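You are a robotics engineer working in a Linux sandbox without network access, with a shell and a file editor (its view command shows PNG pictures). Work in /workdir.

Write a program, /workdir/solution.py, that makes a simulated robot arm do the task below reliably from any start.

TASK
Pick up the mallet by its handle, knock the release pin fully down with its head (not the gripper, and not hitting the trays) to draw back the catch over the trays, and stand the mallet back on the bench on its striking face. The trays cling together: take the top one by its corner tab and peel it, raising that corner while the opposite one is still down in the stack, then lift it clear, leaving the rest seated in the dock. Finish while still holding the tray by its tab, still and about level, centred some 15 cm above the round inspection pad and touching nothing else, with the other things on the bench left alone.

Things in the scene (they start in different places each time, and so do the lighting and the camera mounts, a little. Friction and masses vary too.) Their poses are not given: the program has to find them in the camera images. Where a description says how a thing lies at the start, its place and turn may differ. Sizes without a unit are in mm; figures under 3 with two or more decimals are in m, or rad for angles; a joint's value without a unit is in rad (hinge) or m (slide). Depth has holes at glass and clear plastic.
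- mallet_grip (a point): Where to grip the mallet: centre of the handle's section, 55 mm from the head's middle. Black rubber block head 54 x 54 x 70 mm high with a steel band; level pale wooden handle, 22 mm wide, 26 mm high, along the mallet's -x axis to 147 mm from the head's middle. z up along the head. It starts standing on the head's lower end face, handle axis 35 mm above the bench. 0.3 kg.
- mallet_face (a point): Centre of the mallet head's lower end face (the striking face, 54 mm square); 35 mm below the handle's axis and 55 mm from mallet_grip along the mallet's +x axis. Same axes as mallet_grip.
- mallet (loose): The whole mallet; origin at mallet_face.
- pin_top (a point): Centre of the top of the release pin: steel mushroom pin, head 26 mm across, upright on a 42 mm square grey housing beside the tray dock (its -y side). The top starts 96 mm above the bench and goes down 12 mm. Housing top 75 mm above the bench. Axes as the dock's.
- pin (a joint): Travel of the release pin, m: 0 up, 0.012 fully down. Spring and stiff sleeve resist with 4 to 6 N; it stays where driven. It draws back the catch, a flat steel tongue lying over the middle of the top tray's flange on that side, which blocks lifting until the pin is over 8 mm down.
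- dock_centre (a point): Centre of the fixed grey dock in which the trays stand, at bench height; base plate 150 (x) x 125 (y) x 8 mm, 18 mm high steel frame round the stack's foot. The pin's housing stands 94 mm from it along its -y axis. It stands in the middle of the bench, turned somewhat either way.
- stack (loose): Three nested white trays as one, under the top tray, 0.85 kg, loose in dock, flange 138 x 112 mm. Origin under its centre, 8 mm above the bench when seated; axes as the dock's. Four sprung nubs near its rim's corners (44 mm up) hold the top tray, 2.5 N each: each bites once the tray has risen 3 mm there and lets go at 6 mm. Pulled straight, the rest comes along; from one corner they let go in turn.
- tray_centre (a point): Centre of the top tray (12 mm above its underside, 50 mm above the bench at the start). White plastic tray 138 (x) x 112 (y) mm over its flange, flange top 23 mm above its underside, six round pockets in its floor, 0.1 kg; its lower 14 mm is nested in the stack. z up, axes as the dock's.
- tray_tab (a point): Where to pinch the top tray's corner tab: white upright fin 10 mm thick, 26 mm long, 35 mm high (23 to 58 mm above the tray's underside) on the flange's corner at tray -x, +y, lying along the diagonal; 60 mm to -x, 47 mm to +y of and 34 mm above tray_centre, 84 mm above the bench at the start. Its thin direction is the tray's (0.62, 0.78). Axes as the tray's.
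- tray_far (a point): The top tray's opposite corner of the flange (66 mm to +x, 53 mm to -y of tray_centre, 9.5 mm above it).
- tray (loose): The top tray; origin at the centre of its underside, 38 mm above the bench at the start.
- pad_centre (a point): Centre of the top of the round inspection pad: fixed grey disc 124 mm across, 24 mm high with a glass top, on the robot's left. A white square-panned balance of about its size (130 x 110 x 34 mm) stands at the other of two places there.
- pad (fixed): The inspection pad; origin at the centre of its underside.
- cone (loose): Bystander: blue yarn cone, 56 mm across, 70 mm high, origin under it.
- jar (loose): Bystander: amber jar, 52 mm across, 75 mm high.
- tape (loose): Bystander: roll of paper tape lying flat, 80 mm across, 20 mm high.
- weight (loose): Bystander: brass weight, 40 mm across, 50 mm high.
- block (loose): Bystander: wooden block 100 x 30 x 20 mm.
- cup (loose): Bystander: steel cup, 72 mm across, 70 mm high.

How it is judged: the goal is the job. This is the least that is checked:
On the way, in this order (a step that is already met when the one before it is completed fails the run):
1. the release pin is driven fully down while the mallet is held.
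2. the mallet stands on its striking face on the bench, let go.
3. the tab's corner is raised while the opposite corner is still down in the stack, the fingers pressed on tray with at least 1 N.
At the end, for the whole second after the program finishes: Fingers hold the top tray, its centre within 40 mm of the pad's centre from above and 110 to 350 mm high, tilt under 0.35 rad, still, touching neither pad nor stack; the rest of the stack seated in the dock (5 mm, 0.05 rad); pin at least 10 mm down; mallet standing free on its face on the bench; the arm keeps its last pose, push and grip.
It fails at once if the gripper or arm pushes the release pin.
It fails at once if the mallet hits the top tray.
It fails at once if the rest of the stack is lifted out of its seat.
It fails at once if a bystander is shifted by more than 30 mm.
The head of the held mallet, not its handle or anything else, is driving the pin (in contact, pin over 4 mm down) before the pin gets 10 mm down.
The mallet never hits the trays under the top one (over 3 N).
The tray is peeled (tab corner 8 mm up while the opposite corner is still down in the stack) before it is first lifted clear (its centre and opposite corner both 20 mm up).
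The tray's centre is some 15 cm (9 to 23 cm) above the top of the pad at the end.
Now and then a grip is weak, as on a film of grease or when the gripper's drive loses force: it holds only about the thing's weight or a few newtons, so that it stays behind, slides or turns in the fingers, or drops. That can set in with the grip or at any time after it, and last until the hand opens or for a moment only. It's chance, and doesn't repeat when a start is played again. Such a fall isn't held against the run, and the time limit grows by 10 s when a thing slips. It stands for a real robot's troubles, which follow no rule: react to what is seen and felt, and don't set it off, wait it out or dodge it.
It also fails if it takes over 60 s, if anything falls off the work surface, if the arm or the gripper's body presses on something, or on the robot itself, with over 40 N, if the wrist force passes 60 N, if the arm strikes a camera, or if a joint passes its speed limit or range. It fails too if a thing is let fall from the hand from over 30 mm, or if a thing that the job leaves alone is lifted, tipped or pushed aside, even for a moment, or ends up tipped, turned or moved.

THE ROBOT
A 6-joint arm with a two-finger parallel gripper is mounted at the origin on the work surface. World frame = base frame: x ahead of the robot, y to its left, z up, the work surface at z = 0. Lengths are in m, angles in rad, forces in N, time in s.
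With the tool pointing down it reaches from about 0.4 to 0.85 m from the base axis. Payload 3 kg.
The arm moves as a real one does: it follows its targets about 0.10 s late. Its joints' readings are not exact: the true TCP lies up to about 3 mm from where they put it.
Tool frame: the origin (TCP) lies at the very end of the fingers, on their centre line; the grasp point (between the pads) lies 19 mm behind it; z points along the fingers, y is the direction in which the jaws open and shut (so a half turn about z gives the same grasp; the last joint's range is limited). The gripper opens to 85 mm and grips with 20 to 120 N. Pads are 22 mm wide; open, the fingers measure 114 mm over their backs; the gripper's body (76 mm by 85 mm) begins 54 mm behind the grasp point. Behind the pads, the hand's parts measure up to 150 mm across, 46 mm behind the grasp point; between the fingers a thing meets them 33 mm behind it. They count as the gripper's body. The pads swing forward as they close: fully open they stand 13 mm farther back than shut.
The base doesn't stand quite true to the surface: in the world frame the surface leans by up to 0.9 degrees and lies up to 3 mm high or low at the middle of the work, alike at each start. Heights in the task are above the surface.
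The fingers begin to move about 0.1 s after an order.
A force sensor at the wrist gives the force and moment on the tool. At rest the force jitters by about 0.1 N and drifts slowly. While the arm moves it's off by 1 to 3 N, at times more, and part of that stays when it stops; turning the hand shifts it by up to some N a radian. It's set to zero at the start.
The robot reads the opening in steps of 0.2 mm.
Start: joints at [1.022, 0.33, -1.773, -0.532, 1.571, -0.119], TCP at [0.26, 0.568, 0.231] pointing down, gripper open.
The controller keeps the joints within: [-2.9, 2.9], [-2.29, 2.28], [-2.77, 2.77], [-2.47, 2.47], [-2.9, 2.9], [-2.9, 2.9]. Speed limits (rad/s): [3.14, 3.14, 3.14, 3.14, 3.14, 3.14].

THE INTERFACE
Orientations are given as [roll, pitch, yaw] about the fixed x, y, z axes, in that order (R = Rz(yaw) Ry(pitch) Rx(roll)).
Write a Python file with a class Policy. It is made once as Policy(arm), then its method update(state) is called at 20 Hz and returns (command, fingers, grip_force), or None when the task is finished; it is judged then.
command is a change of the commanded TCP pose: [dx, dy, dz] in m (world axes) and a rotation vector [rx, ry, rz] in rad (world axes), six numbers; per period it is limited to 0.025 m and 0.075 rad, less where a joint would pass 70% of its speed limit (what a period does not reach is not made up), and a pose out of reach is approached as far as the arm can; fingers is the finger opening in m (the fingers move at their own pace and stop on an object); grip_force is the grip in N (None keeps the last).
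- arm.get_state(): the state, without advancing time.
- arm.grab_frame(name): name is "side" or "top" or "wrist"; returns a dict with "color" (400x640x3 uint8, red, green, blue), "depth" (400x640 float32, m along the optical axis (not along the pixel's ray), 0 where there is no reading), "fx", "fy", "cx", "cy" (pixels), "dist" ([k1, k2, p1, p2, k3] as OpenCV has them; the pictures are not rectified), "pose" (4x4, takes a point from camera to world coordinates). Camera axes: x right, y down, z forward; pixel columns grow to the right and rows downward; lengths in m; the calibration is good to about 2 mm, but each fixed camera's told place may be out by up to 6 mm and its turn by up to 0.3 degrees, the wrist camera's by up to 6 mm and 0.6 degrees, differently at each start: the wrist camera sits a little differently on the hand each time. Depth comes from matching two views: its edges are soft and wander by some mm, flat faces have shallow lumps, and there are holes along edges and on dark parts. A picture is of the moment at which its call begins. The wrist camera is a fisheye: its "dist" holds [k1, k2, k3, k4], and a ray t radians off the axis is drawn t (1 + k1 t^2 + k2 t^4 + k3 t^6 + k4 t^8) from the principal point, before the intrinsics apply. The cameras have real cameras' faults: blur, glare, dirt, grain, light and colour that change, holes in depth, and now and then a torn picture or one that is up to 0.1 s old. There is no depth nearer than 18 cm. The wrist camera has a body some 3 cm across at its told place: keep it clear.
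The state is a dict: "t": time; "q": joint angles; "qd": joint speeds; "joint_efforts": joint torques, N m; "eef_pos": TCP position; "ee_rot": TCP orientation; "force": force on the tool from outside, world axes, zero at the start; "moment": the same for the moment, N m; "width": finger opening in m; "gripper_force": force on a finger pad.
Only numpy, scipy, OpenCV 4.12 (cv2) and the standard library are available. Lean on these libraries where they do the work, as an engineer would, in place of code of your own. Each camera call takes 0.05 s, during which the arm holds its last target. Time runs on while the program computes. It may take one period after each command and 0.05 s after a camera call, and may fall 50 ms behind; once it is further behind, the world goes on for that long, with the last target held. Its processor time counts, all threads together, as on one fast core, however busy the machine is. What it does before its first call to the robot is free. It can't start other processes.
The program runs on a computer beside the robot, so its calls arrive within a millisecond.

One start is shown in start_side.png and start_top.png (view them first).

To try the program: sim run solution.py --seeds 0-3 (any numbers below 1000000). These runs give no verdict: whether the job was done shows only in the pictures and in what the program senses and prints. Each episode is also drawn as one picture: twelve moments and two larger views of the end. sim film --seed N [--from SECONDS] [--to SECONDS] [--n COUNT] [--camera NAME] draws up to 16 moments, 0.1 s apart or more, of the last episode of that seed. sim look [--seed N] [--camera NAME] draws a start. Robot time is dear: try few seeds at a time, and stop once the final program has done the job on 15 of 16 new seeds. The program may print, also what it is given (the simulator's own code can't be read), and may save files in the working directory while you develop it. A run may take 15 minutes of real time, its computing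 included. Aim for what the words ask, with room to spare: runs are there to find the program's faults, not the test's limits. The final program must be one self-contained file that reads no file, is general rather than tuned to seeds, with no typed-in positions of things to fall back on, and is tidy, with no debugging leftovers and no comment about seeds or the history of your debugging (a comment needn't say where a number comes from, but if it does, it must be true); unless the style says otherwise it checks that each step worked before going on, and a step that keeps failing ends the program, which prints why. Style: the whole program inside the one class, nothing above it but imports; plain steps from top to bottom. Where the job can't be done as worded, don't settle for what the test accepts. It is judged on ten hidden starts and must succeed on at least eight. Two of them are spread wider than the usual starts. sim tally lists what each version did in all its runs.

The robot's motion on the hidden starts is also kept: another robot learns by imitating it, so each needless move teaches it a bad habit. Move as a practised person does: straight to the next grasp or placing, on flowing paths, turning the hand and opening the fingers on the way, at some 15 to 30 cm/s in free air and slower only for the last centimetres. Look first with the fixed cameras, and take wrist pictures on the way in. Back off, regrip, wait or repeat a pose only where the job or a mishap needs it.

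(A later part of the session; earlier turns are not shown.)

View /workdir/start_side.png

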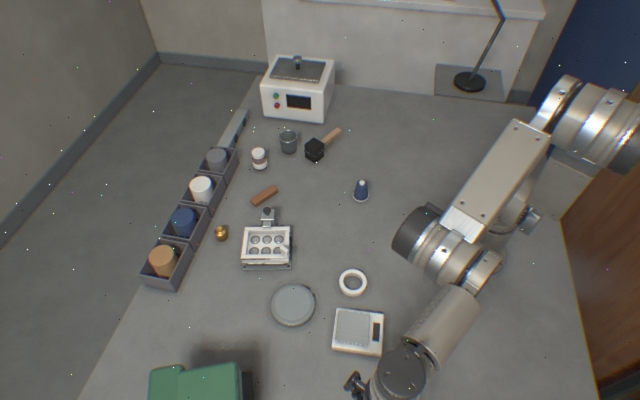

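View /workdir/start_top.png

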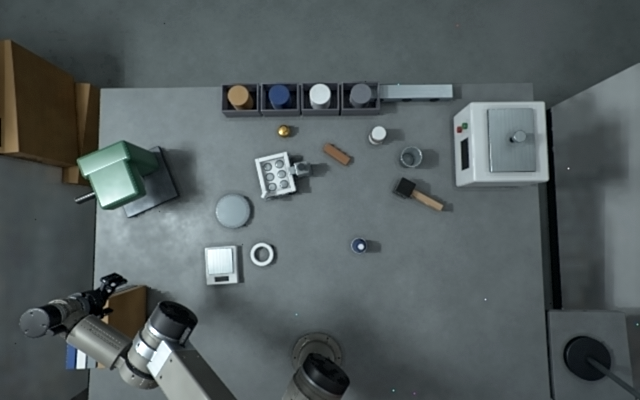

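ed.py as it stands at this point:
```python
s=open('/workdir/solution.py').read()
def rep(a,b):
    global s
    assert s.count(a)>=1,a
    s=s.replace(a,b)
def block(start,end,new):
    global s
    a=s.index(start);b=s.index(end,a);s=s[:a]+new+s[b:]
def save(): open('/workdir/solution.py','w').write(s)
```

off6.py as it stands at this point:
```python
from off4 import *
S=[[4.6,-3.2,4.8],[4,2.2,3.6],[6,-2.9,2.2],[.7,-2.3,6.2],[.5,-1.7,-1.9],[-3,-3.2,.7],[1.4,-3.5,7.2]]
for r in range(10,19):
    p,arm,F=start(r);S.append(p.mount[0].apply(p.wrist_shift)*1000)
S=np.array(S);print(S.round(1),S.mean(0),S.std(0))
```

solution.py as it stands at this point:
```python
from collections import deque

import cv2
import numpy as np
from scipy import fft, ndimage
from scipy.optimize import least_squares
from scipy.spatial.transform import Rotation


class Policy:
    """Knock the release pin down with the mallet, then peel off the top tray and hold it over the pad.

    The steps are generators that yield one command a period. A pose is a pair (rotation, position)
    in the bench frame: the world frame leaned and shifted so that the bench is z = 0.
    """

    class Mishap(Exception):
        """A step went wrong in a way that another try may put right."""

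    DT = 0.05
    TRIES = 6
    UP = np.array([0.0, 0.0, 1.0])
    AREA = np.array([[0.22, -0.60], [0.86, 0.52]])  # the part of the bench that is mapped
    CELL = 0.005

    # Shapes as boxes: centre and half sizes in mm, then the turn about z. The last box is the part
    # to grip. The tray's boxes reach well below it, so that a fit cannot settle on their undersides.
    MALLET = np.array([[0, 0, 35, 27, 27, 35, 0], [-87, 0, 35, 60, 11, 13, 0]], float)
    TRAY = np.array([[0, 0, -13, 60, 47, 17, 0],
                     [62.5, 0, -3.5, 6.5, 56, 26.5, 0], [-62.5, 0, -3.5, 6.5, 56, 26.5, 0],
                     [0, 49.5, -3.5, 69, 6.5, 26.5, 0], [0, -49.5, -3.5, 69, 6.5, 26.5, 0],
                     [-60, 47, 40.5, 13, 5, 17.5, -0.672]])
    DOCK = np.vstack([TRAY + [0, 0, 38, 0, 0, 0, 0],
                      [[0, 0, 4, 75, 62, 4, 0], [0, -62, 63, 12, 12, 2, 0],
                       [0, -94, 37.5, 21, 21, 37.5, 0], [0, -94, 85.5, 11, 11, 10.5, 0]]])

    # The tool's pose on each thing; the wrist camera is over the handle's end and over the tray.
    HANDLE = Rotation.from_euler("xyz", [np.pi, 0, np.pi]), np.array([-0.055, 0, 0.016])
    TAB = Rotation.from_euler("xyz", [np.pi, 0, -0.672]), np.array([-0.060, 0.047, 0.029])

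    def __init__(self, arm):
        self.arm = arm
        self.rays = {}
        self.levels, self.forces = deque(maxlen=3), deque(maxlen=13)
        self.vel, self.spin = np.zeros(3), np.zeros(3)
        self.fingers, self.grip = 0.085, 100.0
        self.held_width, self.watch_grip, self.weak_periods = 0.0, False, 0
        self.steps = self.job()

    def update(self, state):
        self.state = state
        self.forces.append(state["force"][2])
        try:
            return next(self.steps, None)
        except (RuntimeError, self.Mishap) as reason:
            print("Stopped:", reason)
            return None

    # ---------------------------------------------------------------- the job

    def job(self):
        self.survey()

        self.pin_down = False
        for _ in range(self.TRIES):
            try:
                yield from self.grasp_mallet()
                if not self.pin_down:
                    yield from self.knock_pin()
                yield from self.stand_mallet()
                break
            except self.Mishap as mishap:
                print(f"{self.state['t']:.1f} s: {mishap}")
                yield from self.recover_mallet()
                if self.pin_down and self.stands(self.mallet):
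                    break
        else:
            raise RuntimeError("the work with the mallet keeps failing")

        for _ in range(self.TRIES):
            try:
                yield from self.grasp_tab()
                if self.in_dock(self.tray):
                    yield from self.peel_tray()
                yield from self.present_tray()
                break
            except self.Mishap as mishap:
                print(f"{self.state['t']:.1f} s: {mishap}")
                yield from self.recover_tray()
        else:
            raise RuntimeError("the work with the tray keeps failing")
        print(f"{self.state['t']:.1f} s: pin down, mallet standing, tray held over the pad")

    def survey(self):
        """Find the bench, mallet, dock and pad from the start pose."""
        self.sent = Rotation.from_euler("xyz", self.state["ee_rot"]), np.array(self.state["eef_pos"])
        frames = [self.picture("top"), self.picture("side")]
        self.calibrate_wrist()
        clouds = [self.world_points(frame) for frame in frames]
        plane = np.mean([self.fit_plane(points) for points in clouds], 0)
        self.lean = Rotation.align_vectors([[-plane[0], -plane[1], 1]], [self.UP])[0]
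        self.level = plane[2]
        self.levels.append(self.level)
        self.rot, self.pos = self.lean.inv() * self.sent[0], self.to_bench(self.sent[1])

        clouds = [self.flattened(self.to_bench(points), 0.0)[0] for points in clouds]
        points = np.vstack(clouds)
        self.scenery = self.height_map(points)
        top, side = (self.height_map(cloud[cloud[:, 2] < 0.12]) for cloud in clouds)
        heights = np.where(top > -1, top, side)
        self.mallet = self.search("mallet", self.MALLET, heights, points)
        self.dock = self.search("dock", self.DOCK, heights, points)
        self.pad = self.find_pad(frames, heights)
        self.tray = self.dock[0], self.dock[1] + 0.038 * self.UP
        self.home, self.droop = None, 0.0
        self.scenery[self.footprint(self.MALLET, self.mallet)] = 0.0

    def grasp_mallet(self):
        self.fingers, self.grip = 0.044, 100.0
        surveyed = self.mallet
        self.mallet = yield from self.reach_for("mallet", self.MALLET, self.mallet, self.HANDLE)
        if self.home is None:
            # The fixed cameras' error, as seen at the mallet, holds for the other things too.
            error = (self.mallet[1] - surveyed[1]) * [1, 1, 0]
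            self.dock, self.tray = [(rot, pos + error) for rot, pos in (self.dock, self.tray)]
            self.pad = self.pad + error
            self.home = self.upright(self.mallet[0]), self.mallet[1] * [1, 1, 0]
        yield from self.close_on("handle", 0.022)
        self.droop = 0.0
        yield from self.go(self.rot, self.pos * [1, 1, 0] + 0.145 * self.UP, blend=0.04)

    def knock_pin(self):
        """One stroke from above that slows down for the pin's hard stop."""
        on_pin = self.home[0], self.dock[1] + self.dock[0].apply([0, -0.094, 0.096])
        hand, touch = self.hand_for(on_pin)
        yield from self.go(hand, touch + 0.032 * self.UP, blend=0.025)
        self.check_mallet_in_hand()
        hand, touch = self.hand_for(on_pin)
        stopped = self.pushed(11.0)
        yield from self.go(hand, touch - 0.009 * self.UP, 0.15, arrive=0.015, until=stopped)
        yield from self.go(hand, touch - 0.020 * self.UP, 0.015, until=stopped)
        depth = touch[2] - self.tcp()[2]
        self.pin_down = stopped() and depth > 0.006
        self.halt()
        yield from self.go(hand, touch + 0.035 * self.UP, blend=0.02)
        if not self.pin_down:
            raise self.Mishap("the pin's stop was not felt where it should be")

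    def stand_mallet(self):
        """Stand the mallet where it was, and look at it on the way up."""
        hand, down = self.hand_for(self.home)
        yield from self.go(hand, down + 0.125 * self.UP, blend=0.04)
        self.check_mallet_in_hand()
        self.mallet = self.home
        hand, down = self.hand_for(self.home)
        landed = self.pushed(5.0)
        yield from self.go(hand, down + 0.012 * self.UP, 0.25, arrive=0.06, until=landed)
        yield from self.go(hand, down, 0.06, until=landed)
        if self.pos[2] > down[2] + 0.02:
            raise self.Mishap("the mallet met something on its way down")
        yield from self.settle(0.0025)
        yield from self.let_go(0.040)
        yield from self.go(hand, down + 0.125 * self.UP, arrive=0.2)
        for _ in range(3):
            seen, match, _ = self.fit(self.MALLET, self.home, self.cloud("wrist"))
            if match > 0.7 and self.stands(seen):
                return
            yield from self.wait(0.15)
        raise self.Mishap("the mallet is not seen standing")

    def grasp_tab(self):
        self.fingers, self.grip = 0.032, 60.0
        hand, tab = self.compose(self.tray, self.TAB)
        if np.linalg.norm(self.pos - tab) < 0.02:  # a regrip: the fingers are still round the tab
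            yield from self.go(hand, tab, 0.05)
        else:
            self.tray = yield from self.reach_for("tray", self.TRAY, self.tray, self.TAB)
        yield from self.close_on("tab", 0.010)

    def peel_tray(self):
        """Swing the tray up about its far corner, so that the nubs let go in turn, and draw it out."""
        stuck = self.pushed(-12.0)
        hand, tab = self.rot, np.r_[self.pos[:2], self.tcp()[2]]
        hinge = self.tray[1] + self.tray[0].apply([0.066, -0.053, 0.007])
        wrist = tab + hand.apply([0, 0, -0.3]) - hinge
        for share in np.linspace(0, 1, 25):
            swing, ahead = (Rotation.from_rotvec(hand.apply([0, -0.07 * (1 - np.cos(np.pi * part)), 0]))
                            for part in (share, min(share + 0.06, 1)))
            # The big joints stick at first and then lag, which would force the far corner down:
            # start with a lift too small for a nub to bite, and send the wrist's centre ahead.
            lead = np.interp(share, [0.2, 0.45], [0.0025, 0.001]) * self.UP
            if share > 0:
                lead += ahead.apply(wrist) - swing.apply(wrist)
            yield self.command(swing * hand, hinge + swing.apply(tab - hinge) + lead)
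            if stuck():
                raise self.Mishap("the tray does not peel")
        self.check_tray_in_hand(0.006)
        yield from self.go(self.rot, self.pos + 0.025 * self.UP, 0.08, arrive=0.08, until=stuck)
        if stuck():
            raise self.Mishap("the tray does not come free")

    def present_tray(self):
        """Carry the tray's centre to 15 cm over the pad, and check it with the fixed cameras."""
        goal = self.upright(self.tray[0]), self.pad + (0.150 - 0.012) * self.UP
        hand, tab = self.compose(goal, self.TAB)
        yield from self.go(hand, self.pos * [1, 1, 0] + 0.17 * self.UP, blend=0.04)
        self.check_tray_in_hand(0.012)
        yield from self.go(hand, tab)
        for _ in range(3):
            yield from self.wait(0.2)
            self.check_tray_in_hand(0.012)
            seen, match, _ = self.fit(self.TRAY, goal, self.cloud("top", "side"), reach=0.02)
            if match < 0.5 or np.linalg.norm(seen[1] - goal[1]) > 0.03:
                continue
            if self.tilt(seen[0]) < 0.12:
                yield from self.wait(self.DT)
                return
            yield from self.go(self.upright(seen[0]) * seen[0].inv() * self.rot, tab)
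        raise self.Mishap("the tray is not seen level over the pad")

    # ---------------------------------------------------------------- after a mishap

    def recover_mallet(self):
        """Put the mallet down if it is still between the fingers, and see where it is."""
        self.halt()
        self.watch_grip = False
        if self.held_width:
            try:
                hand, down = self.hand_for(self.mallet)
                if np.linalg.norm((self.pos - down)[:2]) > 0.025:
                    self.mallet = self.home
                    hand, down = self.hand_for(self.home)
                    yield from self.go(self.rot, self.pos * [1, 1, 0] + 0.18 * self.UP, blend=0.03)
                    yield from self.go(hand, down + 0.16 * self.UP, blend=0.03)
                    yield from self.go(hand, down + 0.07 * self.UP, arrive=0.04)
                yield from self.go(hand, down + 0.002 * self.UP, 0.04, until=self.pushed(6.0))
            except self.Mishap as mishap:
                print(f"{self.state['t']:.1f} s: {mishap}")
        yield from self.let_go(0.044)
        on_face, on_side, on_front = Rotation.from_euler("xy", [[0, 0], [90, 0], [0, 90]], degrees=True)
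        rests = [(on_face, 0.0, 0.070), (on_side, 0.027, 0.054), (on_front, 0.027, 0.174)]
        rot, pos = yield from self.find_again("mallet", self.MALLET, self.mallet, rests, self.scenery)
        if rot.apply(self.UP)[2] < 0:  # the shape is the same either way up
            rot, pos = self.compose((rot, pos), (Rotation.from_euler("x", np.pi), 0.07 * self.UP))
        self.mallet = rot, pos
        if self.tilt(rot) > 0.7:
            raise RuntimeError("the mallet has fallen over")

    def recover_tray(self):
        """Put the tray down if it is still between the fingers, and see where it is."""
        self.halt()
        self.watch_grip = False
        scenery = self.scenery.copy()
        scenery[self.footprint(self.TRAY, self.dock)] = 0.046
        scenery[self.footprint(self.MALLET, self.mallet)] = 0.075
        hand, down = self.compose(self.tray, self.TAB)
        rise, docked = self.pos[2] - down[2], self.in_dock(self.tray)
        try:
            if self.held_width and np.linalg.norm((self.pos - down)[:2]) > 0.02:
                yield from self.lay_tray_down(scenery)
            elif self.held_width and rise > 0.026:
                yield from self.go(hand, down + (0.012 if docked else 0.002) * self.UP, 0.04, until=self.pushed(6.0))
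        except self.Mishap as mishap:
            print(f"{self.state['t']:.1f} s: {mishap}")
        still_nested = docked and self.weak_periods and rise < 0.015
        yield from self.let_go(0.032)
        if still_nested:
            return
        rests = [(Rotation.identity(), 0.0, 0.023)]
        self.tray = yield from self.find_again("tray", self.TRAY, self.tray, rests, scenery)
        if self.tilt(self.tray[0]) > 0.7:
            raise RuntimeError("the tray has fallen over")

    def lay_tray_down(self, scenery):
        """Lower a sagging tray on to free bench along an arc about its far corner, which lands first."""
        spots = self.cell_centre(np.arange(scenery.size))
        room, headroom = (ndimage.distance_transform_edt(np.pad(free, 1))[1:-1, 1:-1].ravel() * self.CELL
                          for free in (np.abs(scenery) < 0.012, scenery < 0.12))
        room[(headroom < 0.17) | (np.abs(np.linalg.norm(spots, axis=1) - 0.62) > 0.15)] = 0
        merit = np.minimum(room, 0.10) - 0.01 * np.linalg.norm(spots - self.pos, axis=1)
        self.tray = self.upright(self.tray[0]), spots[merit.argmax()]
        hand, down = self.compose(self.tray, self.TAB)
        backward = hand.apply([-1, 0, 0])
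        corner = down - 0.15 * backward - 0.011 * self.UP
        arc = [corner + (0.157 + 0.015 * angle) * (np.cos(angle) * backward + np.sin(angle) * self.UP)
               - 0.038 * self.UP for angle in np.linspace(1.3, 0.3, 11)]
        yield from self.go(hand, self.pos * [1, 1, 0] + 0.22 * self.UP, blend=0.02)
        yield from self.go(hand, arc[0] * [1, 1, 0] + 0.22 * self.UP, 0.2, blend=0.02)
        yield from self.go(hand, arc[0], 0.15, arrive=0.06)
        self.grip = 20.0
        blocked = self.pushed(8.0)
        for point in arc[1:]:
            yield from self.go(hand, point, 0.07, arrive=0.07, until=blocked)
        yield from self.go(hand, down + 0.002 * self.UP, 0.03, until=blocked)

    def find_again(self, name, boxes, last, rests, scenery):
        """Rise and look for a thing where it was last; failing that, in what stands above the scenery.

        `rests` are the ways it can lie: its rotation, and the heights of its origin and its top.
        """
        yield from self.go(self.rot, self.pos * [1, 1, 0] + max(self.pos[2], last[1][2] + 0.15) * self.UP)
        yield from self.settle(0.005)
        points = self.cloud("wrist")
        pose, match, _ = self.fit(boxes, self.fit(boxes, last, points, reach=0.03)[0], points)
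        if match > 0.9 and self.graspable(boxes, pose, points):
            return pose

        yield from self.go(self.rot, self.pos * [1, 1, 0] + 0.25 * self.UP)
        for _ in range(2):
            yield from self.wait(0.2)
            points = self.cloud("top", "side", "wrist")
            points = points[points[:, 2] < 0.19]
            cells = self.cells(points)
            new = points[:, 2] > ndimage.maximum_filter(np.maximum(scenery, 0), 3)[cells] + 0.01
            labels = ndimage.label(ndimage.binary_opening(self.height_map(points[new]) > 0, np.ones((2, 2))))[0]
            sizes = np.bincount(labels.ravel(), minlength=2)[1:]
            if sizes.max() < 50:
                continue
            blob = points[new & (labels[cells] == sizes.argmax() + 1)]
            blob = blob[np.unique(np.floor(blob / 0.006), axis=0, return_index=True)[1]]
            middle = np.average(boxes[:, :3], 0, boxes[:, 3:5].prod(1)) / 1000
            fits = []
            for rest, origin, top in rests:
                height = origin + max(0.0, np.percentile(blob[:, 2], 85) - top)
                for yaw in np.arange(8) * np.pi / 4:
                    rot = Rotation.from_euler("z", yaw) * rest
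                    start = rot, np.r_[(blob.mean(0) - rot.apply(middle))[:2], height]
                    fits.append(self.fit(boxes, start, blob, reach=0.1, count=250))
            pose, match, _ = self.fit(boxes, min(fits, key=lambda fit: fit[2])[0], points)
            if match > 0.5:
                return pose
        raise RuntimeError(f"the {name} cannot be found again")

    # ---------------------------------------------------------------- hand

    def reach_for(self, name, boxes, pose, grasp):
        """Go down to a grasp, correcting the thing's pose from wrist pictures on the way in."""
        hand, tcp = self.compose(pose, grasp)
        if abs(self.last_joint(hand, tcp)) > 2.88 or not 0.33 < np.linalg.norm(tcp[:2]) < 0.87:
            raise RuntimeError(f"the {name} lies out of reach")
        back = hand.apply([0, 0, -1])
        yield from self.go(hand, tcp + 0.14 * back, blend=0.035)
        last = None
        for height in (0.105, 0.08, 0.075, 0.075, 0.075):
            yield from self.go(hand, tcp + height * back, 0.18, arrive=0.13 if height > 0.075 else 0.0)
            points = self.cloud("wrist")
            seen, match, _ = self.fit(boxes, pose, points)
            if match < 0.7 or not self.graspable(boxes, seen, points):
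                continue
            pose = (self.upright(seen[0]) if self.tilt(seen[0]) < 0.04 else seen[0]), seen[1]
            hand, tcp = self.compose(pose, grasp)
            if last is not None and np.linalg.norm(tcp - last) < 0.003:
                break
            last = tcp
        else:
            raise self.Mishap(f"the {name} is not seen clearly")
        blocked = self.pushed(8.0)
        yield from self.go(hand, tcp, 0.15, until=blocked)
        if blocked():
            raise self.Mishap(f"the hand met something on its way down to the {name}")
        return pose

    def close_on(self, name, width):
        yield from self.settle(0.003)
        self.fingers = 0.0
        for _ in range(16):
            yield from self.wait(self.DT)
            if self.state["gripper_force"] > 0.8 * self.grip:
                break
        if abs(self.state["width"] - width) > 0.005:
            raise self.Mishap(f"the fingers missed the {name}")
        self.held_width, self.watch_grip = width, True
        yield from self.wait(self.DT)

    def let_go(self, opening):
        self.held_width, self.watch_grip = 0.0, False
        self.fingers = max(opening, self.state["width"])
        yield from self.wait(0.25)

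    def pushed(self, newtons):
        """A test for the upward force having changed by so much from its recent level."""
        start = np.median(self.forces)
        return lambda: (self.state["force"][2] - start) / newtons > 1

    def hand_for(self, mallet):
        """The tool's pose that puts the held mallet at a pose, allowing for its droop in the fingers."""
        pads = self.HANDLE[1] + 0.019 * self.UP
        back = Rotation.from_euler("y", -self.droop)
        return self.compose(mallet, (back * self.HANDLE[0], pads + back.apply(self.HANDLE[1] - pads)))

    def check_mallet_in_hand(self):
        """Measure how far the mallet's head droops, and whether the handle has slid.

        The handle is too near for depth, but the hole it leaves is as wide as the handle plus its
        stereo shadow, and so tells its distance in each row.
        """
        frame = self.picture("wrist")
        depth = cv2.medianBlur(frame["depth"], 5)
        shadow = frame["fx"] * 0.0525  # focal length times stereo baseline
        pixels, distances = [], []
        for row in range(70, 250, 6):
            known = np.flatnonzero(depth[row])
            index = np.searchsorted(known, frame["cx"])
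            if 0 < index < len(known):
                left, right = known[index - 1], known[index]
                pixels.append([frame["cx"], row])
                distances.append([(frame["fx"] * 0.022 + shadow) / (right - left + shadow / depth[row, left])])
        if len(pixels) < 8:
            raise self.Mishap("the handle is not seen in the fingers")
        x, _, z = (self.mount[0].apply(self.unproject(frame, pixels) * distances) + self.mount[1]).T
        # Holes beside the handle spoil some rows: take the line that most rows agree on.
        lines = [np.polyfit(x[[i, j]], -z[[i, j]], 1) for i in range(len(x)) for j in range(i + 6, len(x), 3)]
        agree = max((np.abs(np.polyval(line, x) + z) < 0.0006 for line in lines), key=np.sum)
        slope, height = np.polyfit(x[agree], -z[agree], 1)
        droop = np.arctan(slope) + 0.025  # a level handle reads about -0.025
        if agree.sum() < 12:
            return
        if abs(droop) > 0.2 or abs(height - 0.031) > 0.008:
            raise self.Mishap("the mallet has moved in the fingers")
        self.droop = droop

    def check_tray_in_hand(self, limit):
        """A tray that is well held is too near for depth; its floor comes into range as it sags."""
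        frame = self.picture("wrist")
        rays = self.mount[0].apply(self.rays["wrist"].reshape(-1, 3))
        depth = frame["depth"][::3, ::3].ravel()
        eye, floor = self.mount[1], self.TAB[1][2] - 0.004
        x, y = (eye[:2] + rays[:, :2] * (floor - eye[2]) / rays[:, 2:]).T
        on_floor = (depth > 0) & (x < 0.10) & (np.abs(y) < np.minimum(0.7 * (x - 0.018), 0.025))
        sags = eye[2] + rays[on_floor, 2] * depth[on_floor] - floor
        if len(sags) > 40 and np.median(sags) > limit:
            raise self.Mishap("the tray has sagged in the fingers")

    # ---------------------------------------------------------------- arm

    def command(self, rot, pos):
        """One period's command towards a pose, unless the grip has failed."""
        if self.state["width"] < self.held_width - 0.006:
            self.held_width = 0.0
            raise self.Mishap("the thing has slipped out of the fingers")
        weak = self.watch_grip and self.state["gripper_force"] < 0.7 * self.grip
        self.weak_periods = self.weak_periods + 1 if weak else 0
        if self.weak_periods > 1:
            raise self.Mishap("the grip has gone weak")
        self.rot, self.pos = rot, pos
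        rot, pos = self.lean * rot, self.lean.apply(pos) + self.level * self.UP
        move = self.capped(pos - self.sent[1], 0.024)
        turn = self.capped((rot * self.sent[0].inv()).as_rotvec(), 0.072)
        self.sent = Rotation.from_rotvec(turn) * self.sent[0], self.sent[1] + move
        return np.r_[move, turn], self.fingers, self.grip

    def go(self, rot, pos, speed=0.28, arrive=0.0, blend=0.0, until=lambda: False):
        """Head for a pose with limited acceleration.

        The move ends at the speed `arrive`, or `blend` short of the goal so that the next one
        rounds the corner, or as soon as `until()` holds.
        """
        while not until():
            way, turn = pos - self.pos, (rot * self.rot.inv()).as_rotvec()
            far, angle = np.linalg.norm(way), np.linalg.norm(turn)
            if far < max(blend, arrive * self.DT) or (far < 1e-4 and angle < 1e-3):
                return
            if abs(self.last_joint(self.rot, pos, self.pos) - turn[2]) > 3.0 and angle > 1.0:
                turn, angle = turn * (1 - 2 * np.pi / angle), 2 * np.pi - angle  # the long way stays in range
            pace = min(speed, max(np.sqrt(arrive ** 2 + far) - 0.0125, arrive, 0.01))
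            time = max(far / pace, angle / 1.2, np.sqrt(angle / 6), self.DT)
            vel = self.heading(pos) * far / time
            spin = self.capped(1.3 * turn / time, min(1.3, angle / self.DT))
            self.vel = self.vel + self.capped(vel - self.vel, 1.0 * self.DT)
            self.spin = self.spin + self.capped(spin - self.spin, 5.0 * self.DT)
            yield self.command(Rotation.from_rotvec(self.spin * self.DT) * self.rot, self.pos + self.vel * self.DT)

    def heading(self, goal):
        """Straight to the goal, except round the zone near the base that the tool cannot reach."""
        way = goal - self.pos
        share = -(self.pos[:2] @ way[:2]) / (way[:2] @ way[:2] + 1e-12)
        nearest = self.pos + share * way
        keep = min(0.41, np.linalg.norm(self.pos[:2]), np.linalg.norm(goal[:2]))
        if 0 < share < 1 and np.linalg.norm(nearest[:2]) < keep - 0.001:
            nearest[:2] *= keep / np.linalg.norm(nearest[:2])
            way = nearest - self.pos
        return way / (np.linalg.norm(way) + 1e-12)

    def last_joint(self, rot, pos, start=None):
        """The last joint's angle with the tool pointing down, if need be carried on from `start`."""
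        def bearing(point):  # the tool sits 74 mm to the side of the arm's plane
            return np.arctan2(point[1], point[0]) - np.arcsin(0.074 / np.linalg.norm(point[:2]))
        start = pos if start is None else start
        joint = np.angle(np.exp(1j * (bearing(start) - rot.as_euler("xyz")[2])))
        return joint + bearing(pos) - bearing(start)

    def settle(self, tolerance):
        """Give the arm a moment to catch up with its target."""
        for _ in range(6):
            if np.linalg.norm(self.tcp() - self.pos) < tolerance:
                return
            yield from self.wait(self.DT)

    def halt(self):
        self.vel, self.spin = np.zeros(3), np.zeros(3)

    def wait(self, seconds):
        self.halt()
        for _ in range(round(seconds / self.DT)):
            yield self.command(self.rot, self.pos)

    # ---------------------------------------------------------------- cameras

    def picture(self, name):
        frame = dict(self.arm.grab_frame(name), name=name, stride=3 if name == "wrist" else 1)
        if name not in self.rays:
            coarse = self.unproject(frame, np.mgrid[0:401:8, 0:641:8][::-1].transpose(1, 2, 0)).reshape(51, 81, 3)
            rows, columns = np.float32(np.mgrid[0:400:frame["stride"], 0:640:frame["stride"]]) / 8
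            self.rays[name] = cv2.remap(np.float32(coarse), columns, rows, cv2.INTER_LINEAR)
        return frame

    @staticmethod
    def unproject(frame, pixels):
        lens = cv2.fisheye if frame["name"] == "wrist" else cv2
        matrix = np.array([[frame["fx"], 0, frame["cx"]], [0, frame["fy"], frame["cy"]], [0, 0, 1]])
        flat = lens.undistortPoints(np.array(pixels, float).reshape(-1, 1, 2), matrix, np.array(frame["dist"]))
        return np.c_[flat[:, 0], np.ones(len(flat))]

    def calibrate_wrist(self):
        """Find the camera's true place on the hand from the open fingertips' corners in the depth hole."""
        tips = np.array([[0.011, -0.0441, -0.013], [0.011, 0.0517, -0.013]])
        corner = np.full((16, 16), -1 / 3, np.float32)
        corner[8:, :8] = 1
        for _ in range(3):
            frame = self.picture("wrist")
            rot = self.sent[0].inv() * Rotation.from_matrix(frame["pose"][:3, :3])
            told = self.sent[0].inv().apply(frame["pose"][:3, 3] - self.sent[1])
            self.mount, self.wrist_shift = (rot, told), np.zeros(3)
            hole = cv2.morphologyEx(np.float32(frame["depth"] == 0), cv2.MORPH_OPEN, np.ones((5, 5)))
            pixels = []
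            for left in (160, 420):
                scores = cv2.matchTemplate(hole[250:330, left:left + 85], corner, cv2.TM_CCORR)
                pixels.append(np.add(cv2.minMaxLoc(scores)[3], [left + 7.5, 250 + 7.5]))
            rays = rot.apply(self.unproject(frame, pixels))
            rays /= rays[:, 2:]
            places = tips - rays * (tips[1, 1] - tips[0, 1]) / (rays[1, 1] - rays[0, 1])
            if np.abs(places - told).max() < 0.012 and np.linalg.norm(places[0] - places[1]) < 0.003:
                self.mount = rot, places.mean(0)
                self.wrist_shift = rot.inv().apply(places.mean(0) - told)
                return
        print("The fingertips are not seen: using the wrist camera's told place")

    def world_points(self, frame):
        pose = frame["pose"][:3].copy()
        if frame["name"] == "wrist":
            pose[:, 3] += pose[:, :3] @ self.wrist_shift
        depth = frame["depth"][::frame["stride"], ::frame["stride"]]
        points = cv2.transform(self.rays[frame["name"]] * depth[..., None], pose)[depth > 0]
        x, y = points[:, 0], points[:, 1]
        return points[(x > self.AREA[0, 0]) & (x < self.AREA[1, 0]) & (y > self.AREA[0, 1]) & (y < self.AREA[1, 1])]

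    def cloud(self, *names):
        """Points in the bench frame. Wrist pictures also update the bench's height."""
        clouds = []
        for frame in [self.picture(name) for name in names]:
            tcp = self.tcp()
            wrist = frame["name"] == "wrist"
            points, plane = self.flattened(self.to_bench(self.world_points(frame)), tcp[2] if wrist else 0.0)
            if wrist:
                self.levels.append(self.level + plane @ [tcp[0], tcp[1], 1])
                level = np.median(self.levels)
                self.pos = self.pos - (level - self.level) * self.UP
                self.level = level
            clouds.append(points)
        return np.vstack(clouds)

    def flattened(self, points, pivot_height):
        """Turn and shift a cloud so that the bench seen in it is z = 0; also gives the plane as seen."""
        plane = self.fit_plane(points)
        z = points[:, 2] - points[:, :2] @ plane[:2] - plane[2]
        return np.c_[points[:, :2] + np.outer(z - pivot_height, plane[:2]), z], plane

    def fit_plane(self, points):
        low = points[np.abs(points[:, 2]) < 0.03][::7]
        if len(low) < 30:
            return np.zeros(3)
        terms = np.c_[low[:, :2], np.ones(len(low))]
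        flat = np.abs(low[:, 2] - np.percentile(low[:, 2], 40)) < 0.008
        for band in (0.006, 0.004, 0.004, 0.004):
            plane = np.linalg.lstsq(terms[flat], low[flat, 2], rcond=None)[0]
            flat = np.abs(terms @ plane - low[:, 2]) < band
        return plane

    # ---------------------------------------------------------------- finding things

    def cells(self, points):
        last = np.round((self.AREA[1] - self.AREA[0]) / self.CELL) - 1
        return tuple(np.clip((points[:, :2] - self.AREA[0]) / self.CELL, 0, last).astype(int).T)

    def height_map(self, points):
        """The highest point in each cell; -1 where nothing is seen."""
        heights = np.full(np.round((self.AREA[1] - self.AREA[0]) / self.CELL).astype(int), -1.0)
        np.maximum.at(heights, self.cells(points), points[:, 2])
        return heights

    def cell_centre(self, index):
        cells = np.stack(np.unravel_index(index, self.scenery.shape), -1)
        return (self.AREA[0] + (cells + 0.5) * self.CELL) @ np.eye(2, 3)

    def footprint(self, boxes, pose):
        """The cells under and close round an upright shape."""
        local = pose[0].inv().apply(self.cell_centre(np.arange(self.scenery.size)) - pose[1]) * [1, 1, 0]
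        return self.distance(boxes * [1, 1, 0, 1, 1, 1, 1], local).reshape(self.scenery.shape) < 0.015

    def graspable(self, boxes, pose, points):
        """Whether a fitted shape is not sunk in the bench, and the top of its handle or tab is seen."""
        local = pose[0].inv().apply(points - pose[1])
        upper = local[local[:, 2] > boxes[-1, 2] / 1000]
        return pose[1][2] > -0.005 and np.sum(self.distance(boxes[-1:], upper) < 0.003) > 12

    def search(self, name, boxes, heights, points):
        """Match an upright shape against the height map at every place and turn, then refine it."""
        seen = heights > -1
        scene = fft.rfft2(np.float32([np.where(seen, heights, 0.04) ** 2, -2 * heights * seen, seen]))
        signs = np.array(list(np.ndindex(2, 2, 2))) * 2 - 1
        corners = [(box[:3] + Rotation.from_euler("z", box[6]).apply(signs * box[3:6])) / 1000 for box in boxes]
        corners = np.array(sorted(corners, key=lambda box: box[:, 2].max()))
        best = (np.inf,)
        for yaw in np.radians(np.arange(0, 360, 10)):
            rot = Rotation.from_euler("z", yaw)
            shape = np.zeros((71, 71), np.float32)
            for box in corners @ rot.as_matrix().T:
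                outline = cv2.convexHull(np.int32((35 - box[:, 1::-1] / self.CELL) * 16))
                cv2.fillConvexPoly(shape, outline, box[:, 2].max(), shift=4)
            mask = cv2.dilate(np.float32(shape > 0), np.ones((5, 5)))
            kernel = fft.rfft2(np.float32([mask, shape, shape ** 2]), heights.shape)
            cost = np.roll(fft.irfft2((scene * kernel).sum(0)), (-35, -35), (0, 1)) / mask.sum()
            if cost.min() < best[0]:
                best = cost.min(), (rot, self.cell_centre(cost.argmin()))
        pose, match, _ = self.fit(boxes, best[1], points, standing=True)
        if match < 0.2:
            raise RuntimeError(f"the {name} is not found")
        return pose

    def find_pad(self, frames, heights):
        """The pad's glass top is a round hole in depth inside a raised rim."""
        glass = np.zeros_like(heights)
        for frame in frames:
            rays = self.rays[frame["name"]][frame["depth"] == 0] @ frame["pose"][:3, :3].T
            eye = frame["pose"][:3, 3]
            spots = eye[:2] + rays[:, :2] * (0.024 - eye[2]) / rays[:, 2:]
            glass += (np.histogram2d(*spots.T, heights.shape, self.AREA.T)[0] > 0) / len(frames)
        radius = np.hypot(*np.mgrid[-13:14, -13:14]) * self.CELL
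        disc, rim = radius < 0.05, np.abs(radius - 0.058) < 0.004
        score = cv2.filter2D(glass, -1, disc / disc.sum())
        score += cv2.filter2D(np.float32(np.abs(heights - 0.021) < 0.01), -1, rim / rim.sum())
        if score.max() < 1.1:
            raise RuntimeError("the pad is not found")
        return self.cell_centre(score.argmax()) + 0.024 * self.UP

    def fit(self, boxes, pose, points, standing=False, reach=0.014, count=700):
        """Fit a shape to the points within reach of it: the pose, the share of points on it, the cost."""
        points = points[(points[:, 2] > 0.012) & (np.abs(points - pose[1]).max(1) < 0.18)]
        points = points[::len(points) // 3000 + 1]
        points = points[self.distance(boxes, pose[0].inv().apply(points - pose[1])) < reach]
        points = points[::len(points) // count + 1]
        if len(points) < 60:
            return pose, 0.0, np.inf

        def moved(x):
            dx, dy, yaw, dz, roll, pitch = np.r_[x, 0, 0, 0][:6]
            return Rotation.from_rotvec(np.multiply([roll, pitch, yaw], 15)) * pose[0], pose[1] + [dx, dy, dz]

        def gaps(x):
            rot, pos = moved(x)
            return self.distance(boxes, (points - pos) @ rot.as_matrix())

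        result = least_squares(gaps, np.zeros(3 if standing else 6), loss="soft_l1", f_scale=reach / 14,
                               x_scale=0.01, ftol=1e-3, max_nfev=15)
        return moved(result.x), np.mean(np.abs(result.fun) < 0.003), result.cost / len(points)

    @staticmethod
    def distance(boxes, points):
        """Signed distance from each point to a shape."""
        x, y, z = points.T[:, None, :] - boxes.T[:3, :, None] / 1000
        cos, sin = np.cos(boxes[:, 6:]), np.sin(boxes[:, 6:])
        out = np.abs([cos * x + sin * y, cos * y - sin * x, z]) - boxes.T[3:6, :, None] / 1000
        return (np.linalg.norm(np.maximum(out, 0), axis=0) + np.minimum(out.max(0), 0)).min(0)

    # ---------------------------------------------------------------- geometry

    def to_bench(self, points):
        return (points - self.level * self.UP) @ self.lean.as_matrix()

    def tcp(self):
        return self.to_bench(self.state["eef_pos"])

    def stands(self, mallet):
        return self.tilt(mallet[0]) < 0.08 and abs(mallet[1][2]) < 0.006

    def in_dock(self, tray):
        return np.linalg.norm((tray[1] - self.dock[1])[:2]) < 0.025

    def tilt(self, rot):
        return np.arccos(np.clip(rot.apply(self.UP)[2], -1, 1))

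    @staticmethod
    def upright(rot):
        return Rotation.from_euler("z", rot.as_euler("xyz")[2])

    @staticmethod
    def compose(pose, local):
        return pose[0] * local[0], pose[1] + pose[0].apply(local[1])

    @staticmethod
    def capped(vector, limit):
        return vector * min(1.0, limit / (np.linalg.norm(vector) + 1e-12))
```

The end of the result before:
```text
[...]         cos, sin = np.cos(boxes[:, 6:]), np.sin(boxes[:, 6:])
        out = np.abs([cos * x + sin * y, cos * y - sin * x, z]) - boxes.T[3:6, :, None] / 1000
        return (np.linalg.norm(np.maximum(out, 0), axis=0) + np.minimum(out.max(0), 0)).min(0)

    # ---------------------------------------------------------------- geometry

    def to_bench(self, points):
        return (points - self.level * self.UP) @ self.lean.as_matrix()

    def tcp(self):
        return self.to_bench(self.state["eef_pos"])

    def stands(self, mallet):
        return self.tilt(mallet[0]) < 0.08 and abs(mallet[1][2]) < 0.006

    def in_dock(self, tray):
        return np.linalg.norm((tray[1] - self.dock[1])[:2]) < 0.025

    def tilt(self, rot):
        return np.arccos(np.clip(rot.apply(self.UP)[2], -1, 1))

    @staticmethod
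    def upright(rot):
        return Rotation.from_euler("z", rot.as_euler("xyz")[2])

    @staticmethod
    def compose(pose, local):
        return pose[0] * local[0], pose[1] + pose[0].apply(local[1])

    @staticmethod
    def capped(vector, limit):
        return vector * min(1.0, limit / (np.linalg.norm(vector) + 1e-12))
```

```bash
cd /workdir; python3 - <<'E'
from ed import *
rep("[[0.011, -0.0441, -0.013], [0.011, 0.0517, -0.013]])","[[0.009, -0.0427, -0.017], [0.009, 0.0500, -0.017]])  # in the tool frame")
rep('''            if far < max(blend, arrive * self.DT) or (far < 1e-4 and angle < 1e-3):
''','''            passed = arrive > 0 and far < 0.015 and way @ self.vel < 0
            if passed or far < max(blend, arrive * self.DT) or (far < 1e-4 and angle < 1e-3):
''')
rep('''            seen, match, _ = self.fit(self.TRAY, goal, self.cloud("top", "side"), reach=0.02)
''','''            points = self.cloud("top", "side")
            floor = points[np.linalg.norm(points - self.dock[1] - 0.04 * self.UP, axis=1) < 0.05, 2]
            if len(floor) > 100 and abs(np.median(floor) - 0.042) > 0.008:
                raise RuntimeError("the rest of the stack is not seated in the dock")
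            seen, match, _ = self.fit(self.TRAY, goal, points, reach=0.02)
''')
save()
E
python3 off6.py | tail -1; sim run solution.py --seeds 100-107
```

```text
 [ 2.4000 -0.9000  2.6000]] [ 1.2104 -1.6435  2.0307] [ 2.9617  2.3389  3.0399]
seed 100: ran (18.5 s, 0.4 s of it while the program computed)
  peaks (forces smoothed over 0.04 s; joint_speed as a share of its limit): {'wrist_N': 16.73, 'joint_speed': 0.36}
  printed:
    17.2 s: pin down, mallet standing, tray held over the pad
seed 101: ran (18.95 s, 0.3 s of it while the program computed)
  peaks (forces smoothed over 0.04 s; joint_speed as a share of its limit): {'wrist_N': 18.96, 'joint_speed': 0.36}
  printed:
    17.6 s: pin down, mallet standing, tray held over the pad
seed 102: ran (18.36 s, 0.16 s of it while the program computed)
  peaks (forces smoothed over 0.04 s; joint_speed as a share of its limit): {'wrist_N': 19.64, 'joint_speed': 0.33}
  printed:
    17.1 s: pin down, mallet standing, tray held over the pad
seed 103: ran (17.33 s, 0.23 s of it while the program computed)
  peaks (forces smoothed over 0.04 s; joint_speed as a share of its limit): {'wrist_N': 19.28, 'joint_speed': 0.25}
  printed:
    16.0 s: pin down, mallet standing, tray held over the pad
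seed 104: ran (18.02 s, 0.17 s of it while the program computed)
  peaks (forces smoothed over 0.04 s; joint_speed as a share of its limit): {'wrist_N': 34.97, 'joint_speed': 0.26}
  printed:
    16.7 s: pin down, mallet standing, tray held over the pad
seed 105: ran (20.27 s, 0.37 s of it while the program computed)
  peaks (forces smoothed over 0.04 s; joint_speed as a share of its limit): {'wrist_N': 19.77, 'joint_speed': 0.32}
  printed:
    19.0 s: pin down, mallet standing, tray held over the pad
seed 106: ran (18.97 s, 0.42 s of it while the program computed)
  peaks (forces smoothed over 0.04 s; joint_speed as a share of its limit): {'wrist_N': 20.06, 'joint_speed': 0.29}
  printed:
    17.7 s: pin down, mallet standing, tray held over the pad
seed 107: ran (23.41 s, 0.06 s of it while the program computed)
  peaks (forces smoothed over 0.04 s; joint_speed as a share of its limit): {'wrist_N': 22.03, 'joint_speed': 0.35}
  printed:
    15.0 s: the grip has gone weak
    16.3 s: the grip has gone weak
    17.6 s: the grip has gone weak
    22.1 s: pin down, mallet standing, tray held over the pad
seed 100 drawn, picture: /workdir/pics/film_30_100.png
seed 101 drawn, picture: /workdir/pics/film_30_101.png
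seed 102 drawn, picture: /workdir/pics/film_30_102.png
seed 103 drawn, picture: /workdir/pics/film_30_103.png
seed 104 drawn, picture: /workdir/pics/film_30_104.png
seed 105 drawn, picture: /workdir/pics/film_30_105.png
seed 106 drawn, picture: /workdir/pics/film_30_106.png
seed 107 drawn, picture: /workdir/pics/film_30_107.png
8 run
```

View /workdir/pics/film_30_104.png

```bash
cd /workdir; sim run solution.py --seeds 108-115; sim tally | tail -3
```

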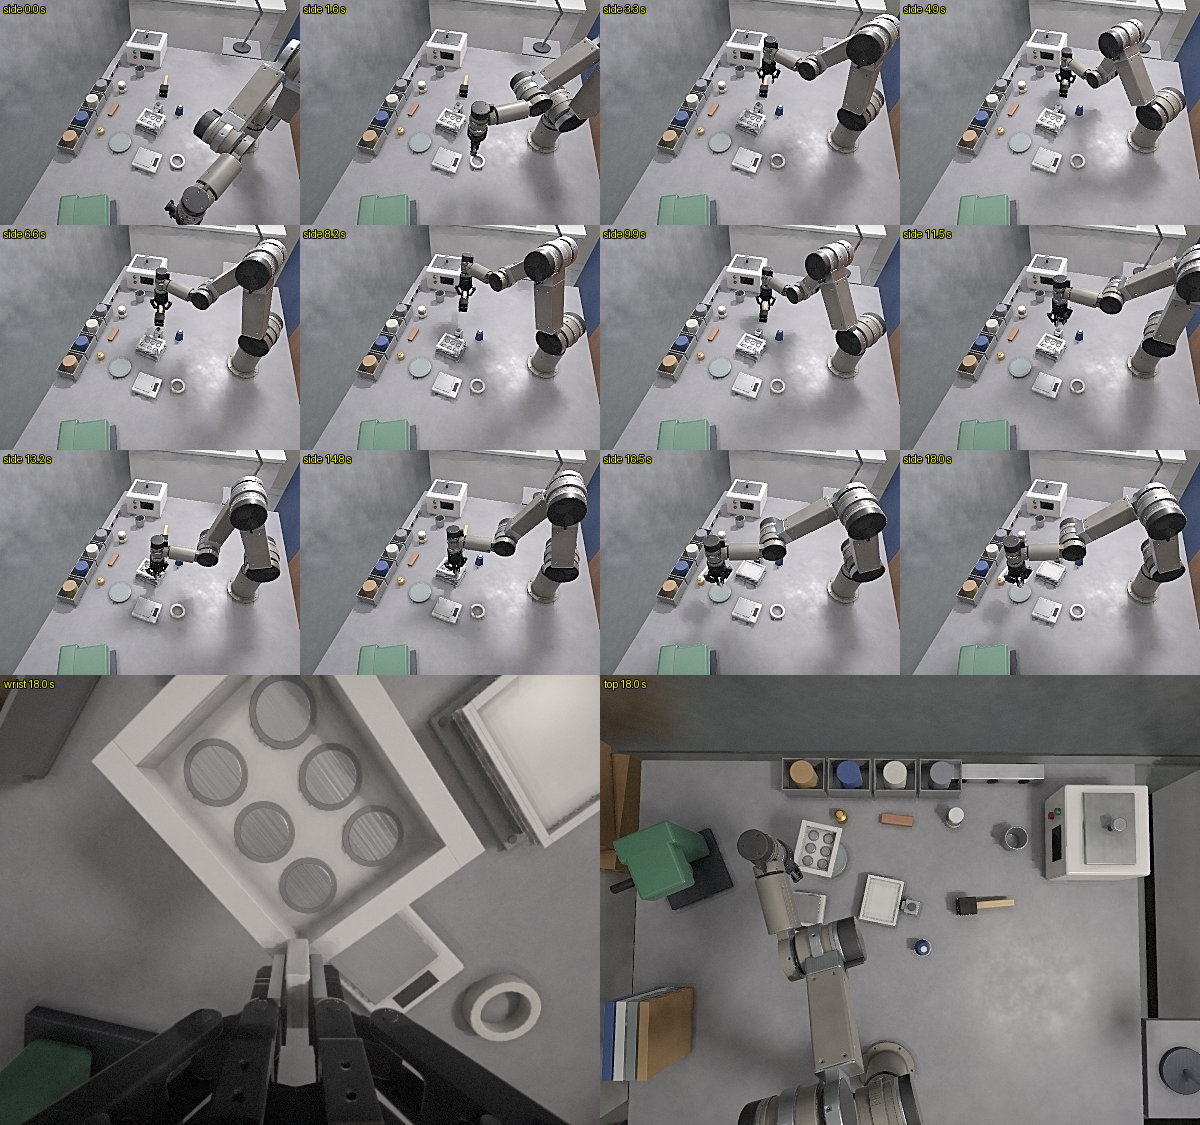

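```text
seed 108: ran (17.19 s, 0.09 s of it while the program computed)
  peaks (forces smoothed over 0.04 s; joint_speed as a share of its limit): {'wrist_N': 25.78, 'joint_speed': 0.28}
  printed:
    15.9 s: pin down, mallet standing, tray held over the pad
seed 109: ran (18.72 s, 0.17 s of it while the program computed)
  peaks (forces smoothed over 0.04 s; joint_speed as a share of its limit): {'wrist_N': 25.08, 'joint_speed': 0.27}
  printed:
    17.4 s: pin down, mallet standing, tray held over the pad
seed 110: ran (19.32 s, 0.23 s of it while the program computed)
  peaks (forces smoothed over 0.04 s; joint_speed as a share of its limit): {'wrist_N': 19.17, 'joint_speed': 0.22}
  printed:
    18.0 s: pin down, mallet standing, tray held over the pad
seed 111: ran (18.32 s, 0.42 s of it while the program computed)
  peaks (forces smoothed over 0.04 s; joint_speed as a share of its limit): {'wrist_N': 23.55, 'joint_speed': 0.31}
  printed:
    17.0 s: pin down, mallet standing, tray held over the pad
seed 112: ran (17.94 s, 0.09 s of it while the program computed)
  peaks (forces smoothed over 0.04 s; joint_speed as a share of its limit): {'wrist_N': 20.11, 'joint_speed': 0.32}
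  printed:
    16.6 s: pin down, mallet standing, tray held over the pad
seed 113: ran (19.02 s, 0.23 s of it while the program computed)
  peaks (forces smoothed over 0.04 s; joint_speed as a share of its limit): {'wrist_N': 24.1, 'joint_speed': 0.32}
  printed:
    17.7 s: pin down, mallet standing, tray held over the pad
seed 114: ran (18.99 s, 0.24 s of it while the program computed)
  peaks (forces smoothed over 0.04 s; joint_speed as a share of its limit): {'wrist_N': 20.25, 'joint_speed': 0.28}
  printed:
    17.7 s: pin down, mallet standing, tray held over the pad
seed 115: ran (20.19 s, 0.24 s of it while the program computed)
  peaks (forces smoothed over 0.04 s; joint_speed as a share of its limit): {'wrist_N': 19.04, 'joint_speed': 0.38}
  printed:
    18.9 s: pin down, mallet standing, tray held over the pad
seed 108 drawn, picture: /workdir/pics/film_38_108.png
seed 109 drawn, picture: /workdir/pics/film_38_109.png
seed 110 drawn, picture: /workdir/pics/film_38_110.png
seed 111 drawn, picture: /workdir/pics/film_38_111.png
seed 112 drawn, picture: /workdir/pics/film_38_112.png
seed 113 drawn, picture: /workdir/pics/film_38_113.png
seed 114 drawn, picture: /workdir/pics/film_38_114.png
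seed 115 drawn, picture: /workdir/pics/film_38_115.png
8 run
version 6, inj.py: 4 runs, on seeds 12-15; peak wrist force 22 N, highest fall 82 mm, largest shift of a thing to be left alone 0 mm
version 7, inj.py: 3 runs, on seeds 16-18; peak wrist force 22 N, highest fall 100 mm, largest shift of a thing to be left alone 0 mm
version 8, solution.py as it stands: 16 runs, on seeds 100-115; peak wrist force 35 N, highest fall 0 mm, largest shift of a thing to be left alone 0 mm
```

```bash
cd /workdir; python3 -c "
import cv2,numpy as np,glob
I=[]
for s in range(100,116):
    im=cv2.imread(glob.glob('pics/film_*_%d.png'%s)[0]);t=cv2.resize(im[780:1010,690:1060],None,fx=1.3,fy=1.3,interpolation=cv2.INTER_CUBIC);cv2.putText(t,str(s),(5,20),0,.6,(0,255,255),2);I.append(t)
cv2.imwrite('v.png',np.vstack([np.hstack(I[i*4:i*4+4]) for i in range(4)]))"; sim film --seed 104 --from 6.6 --to 10.1 --n 16 --camera side; grep -n -i -e dbg -e seed -e "open(" solution.py; python3 -m pyflakes solution.py 2>/dev/null; wc -l solution.py
```

View /workdir/v.png

```text
picture: /workdir/pics/part_2_104.png
717 solution.py
```

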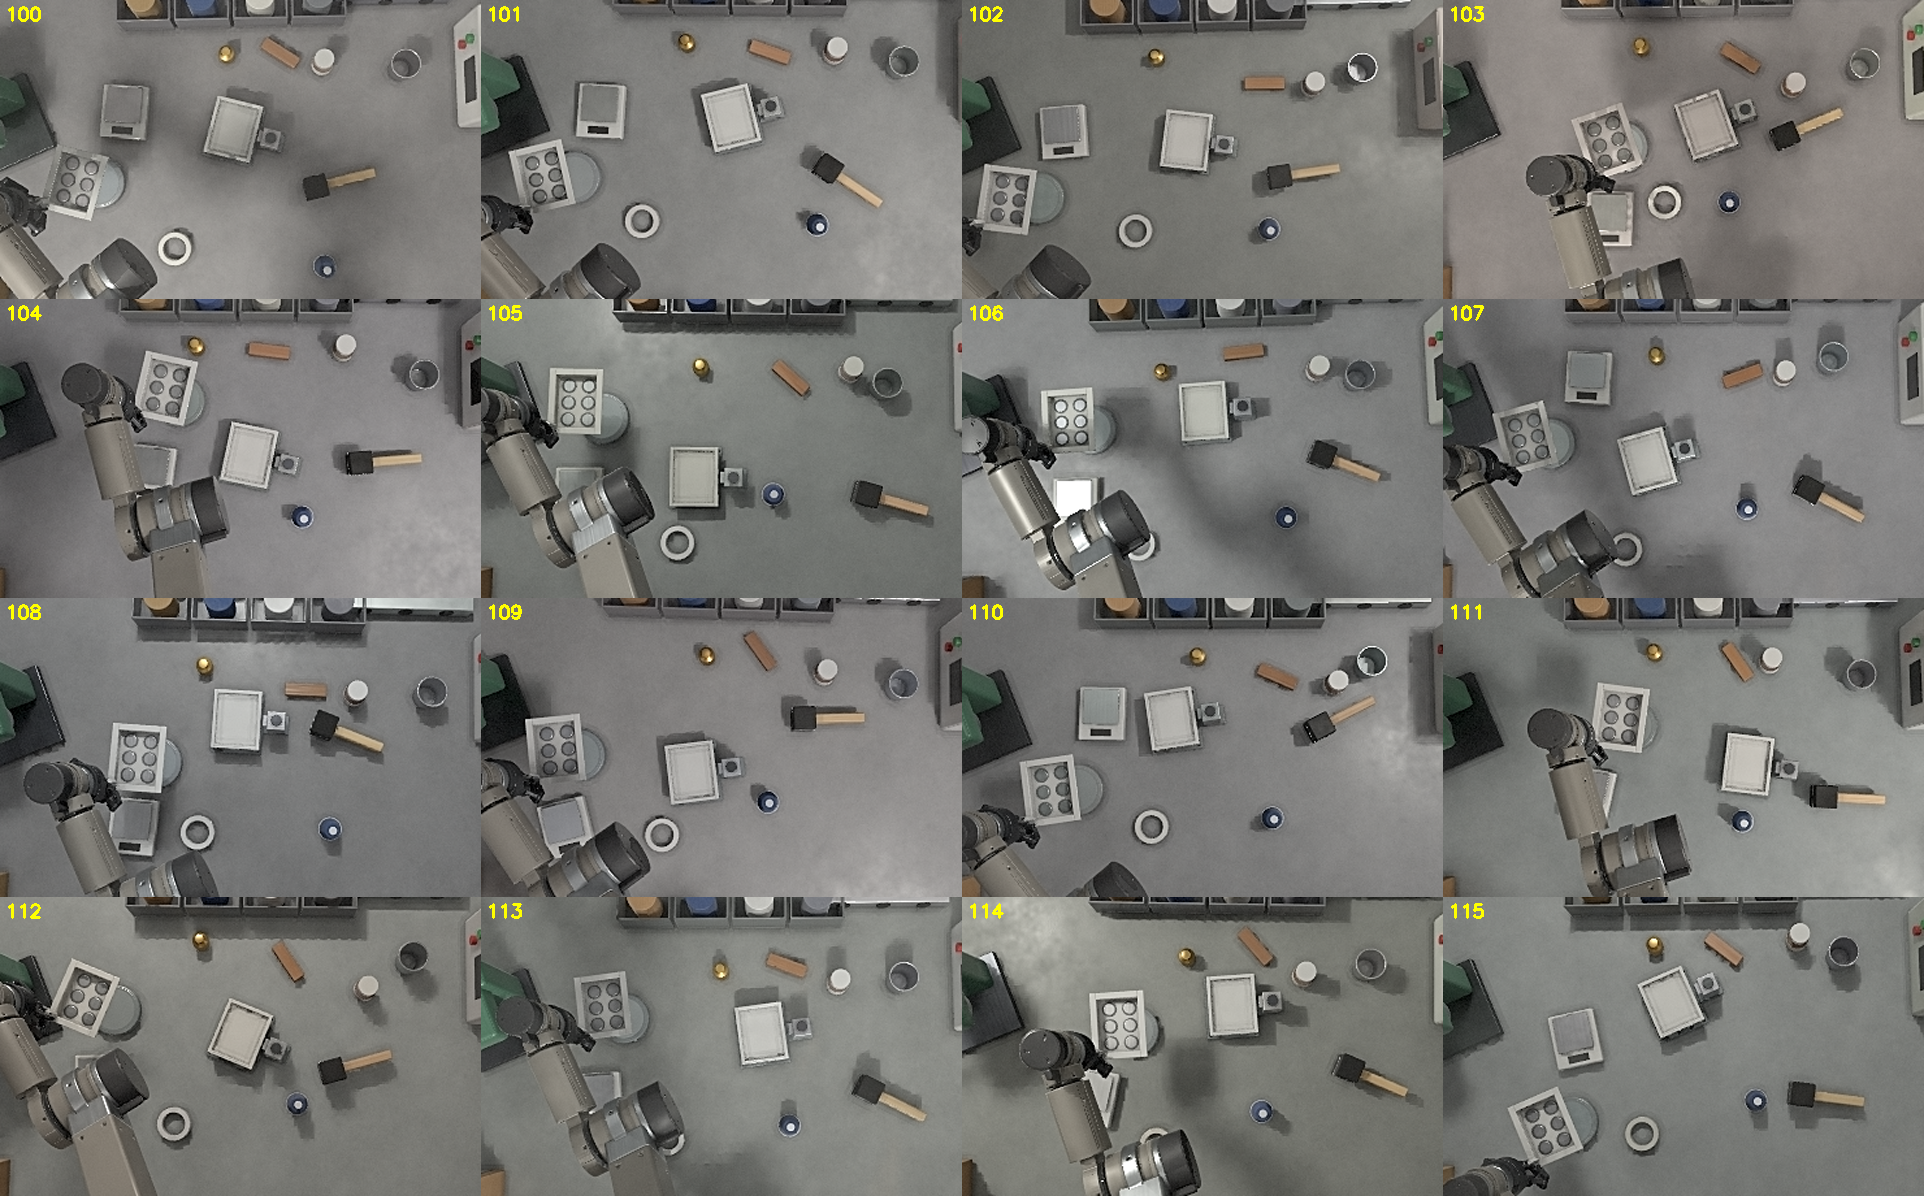

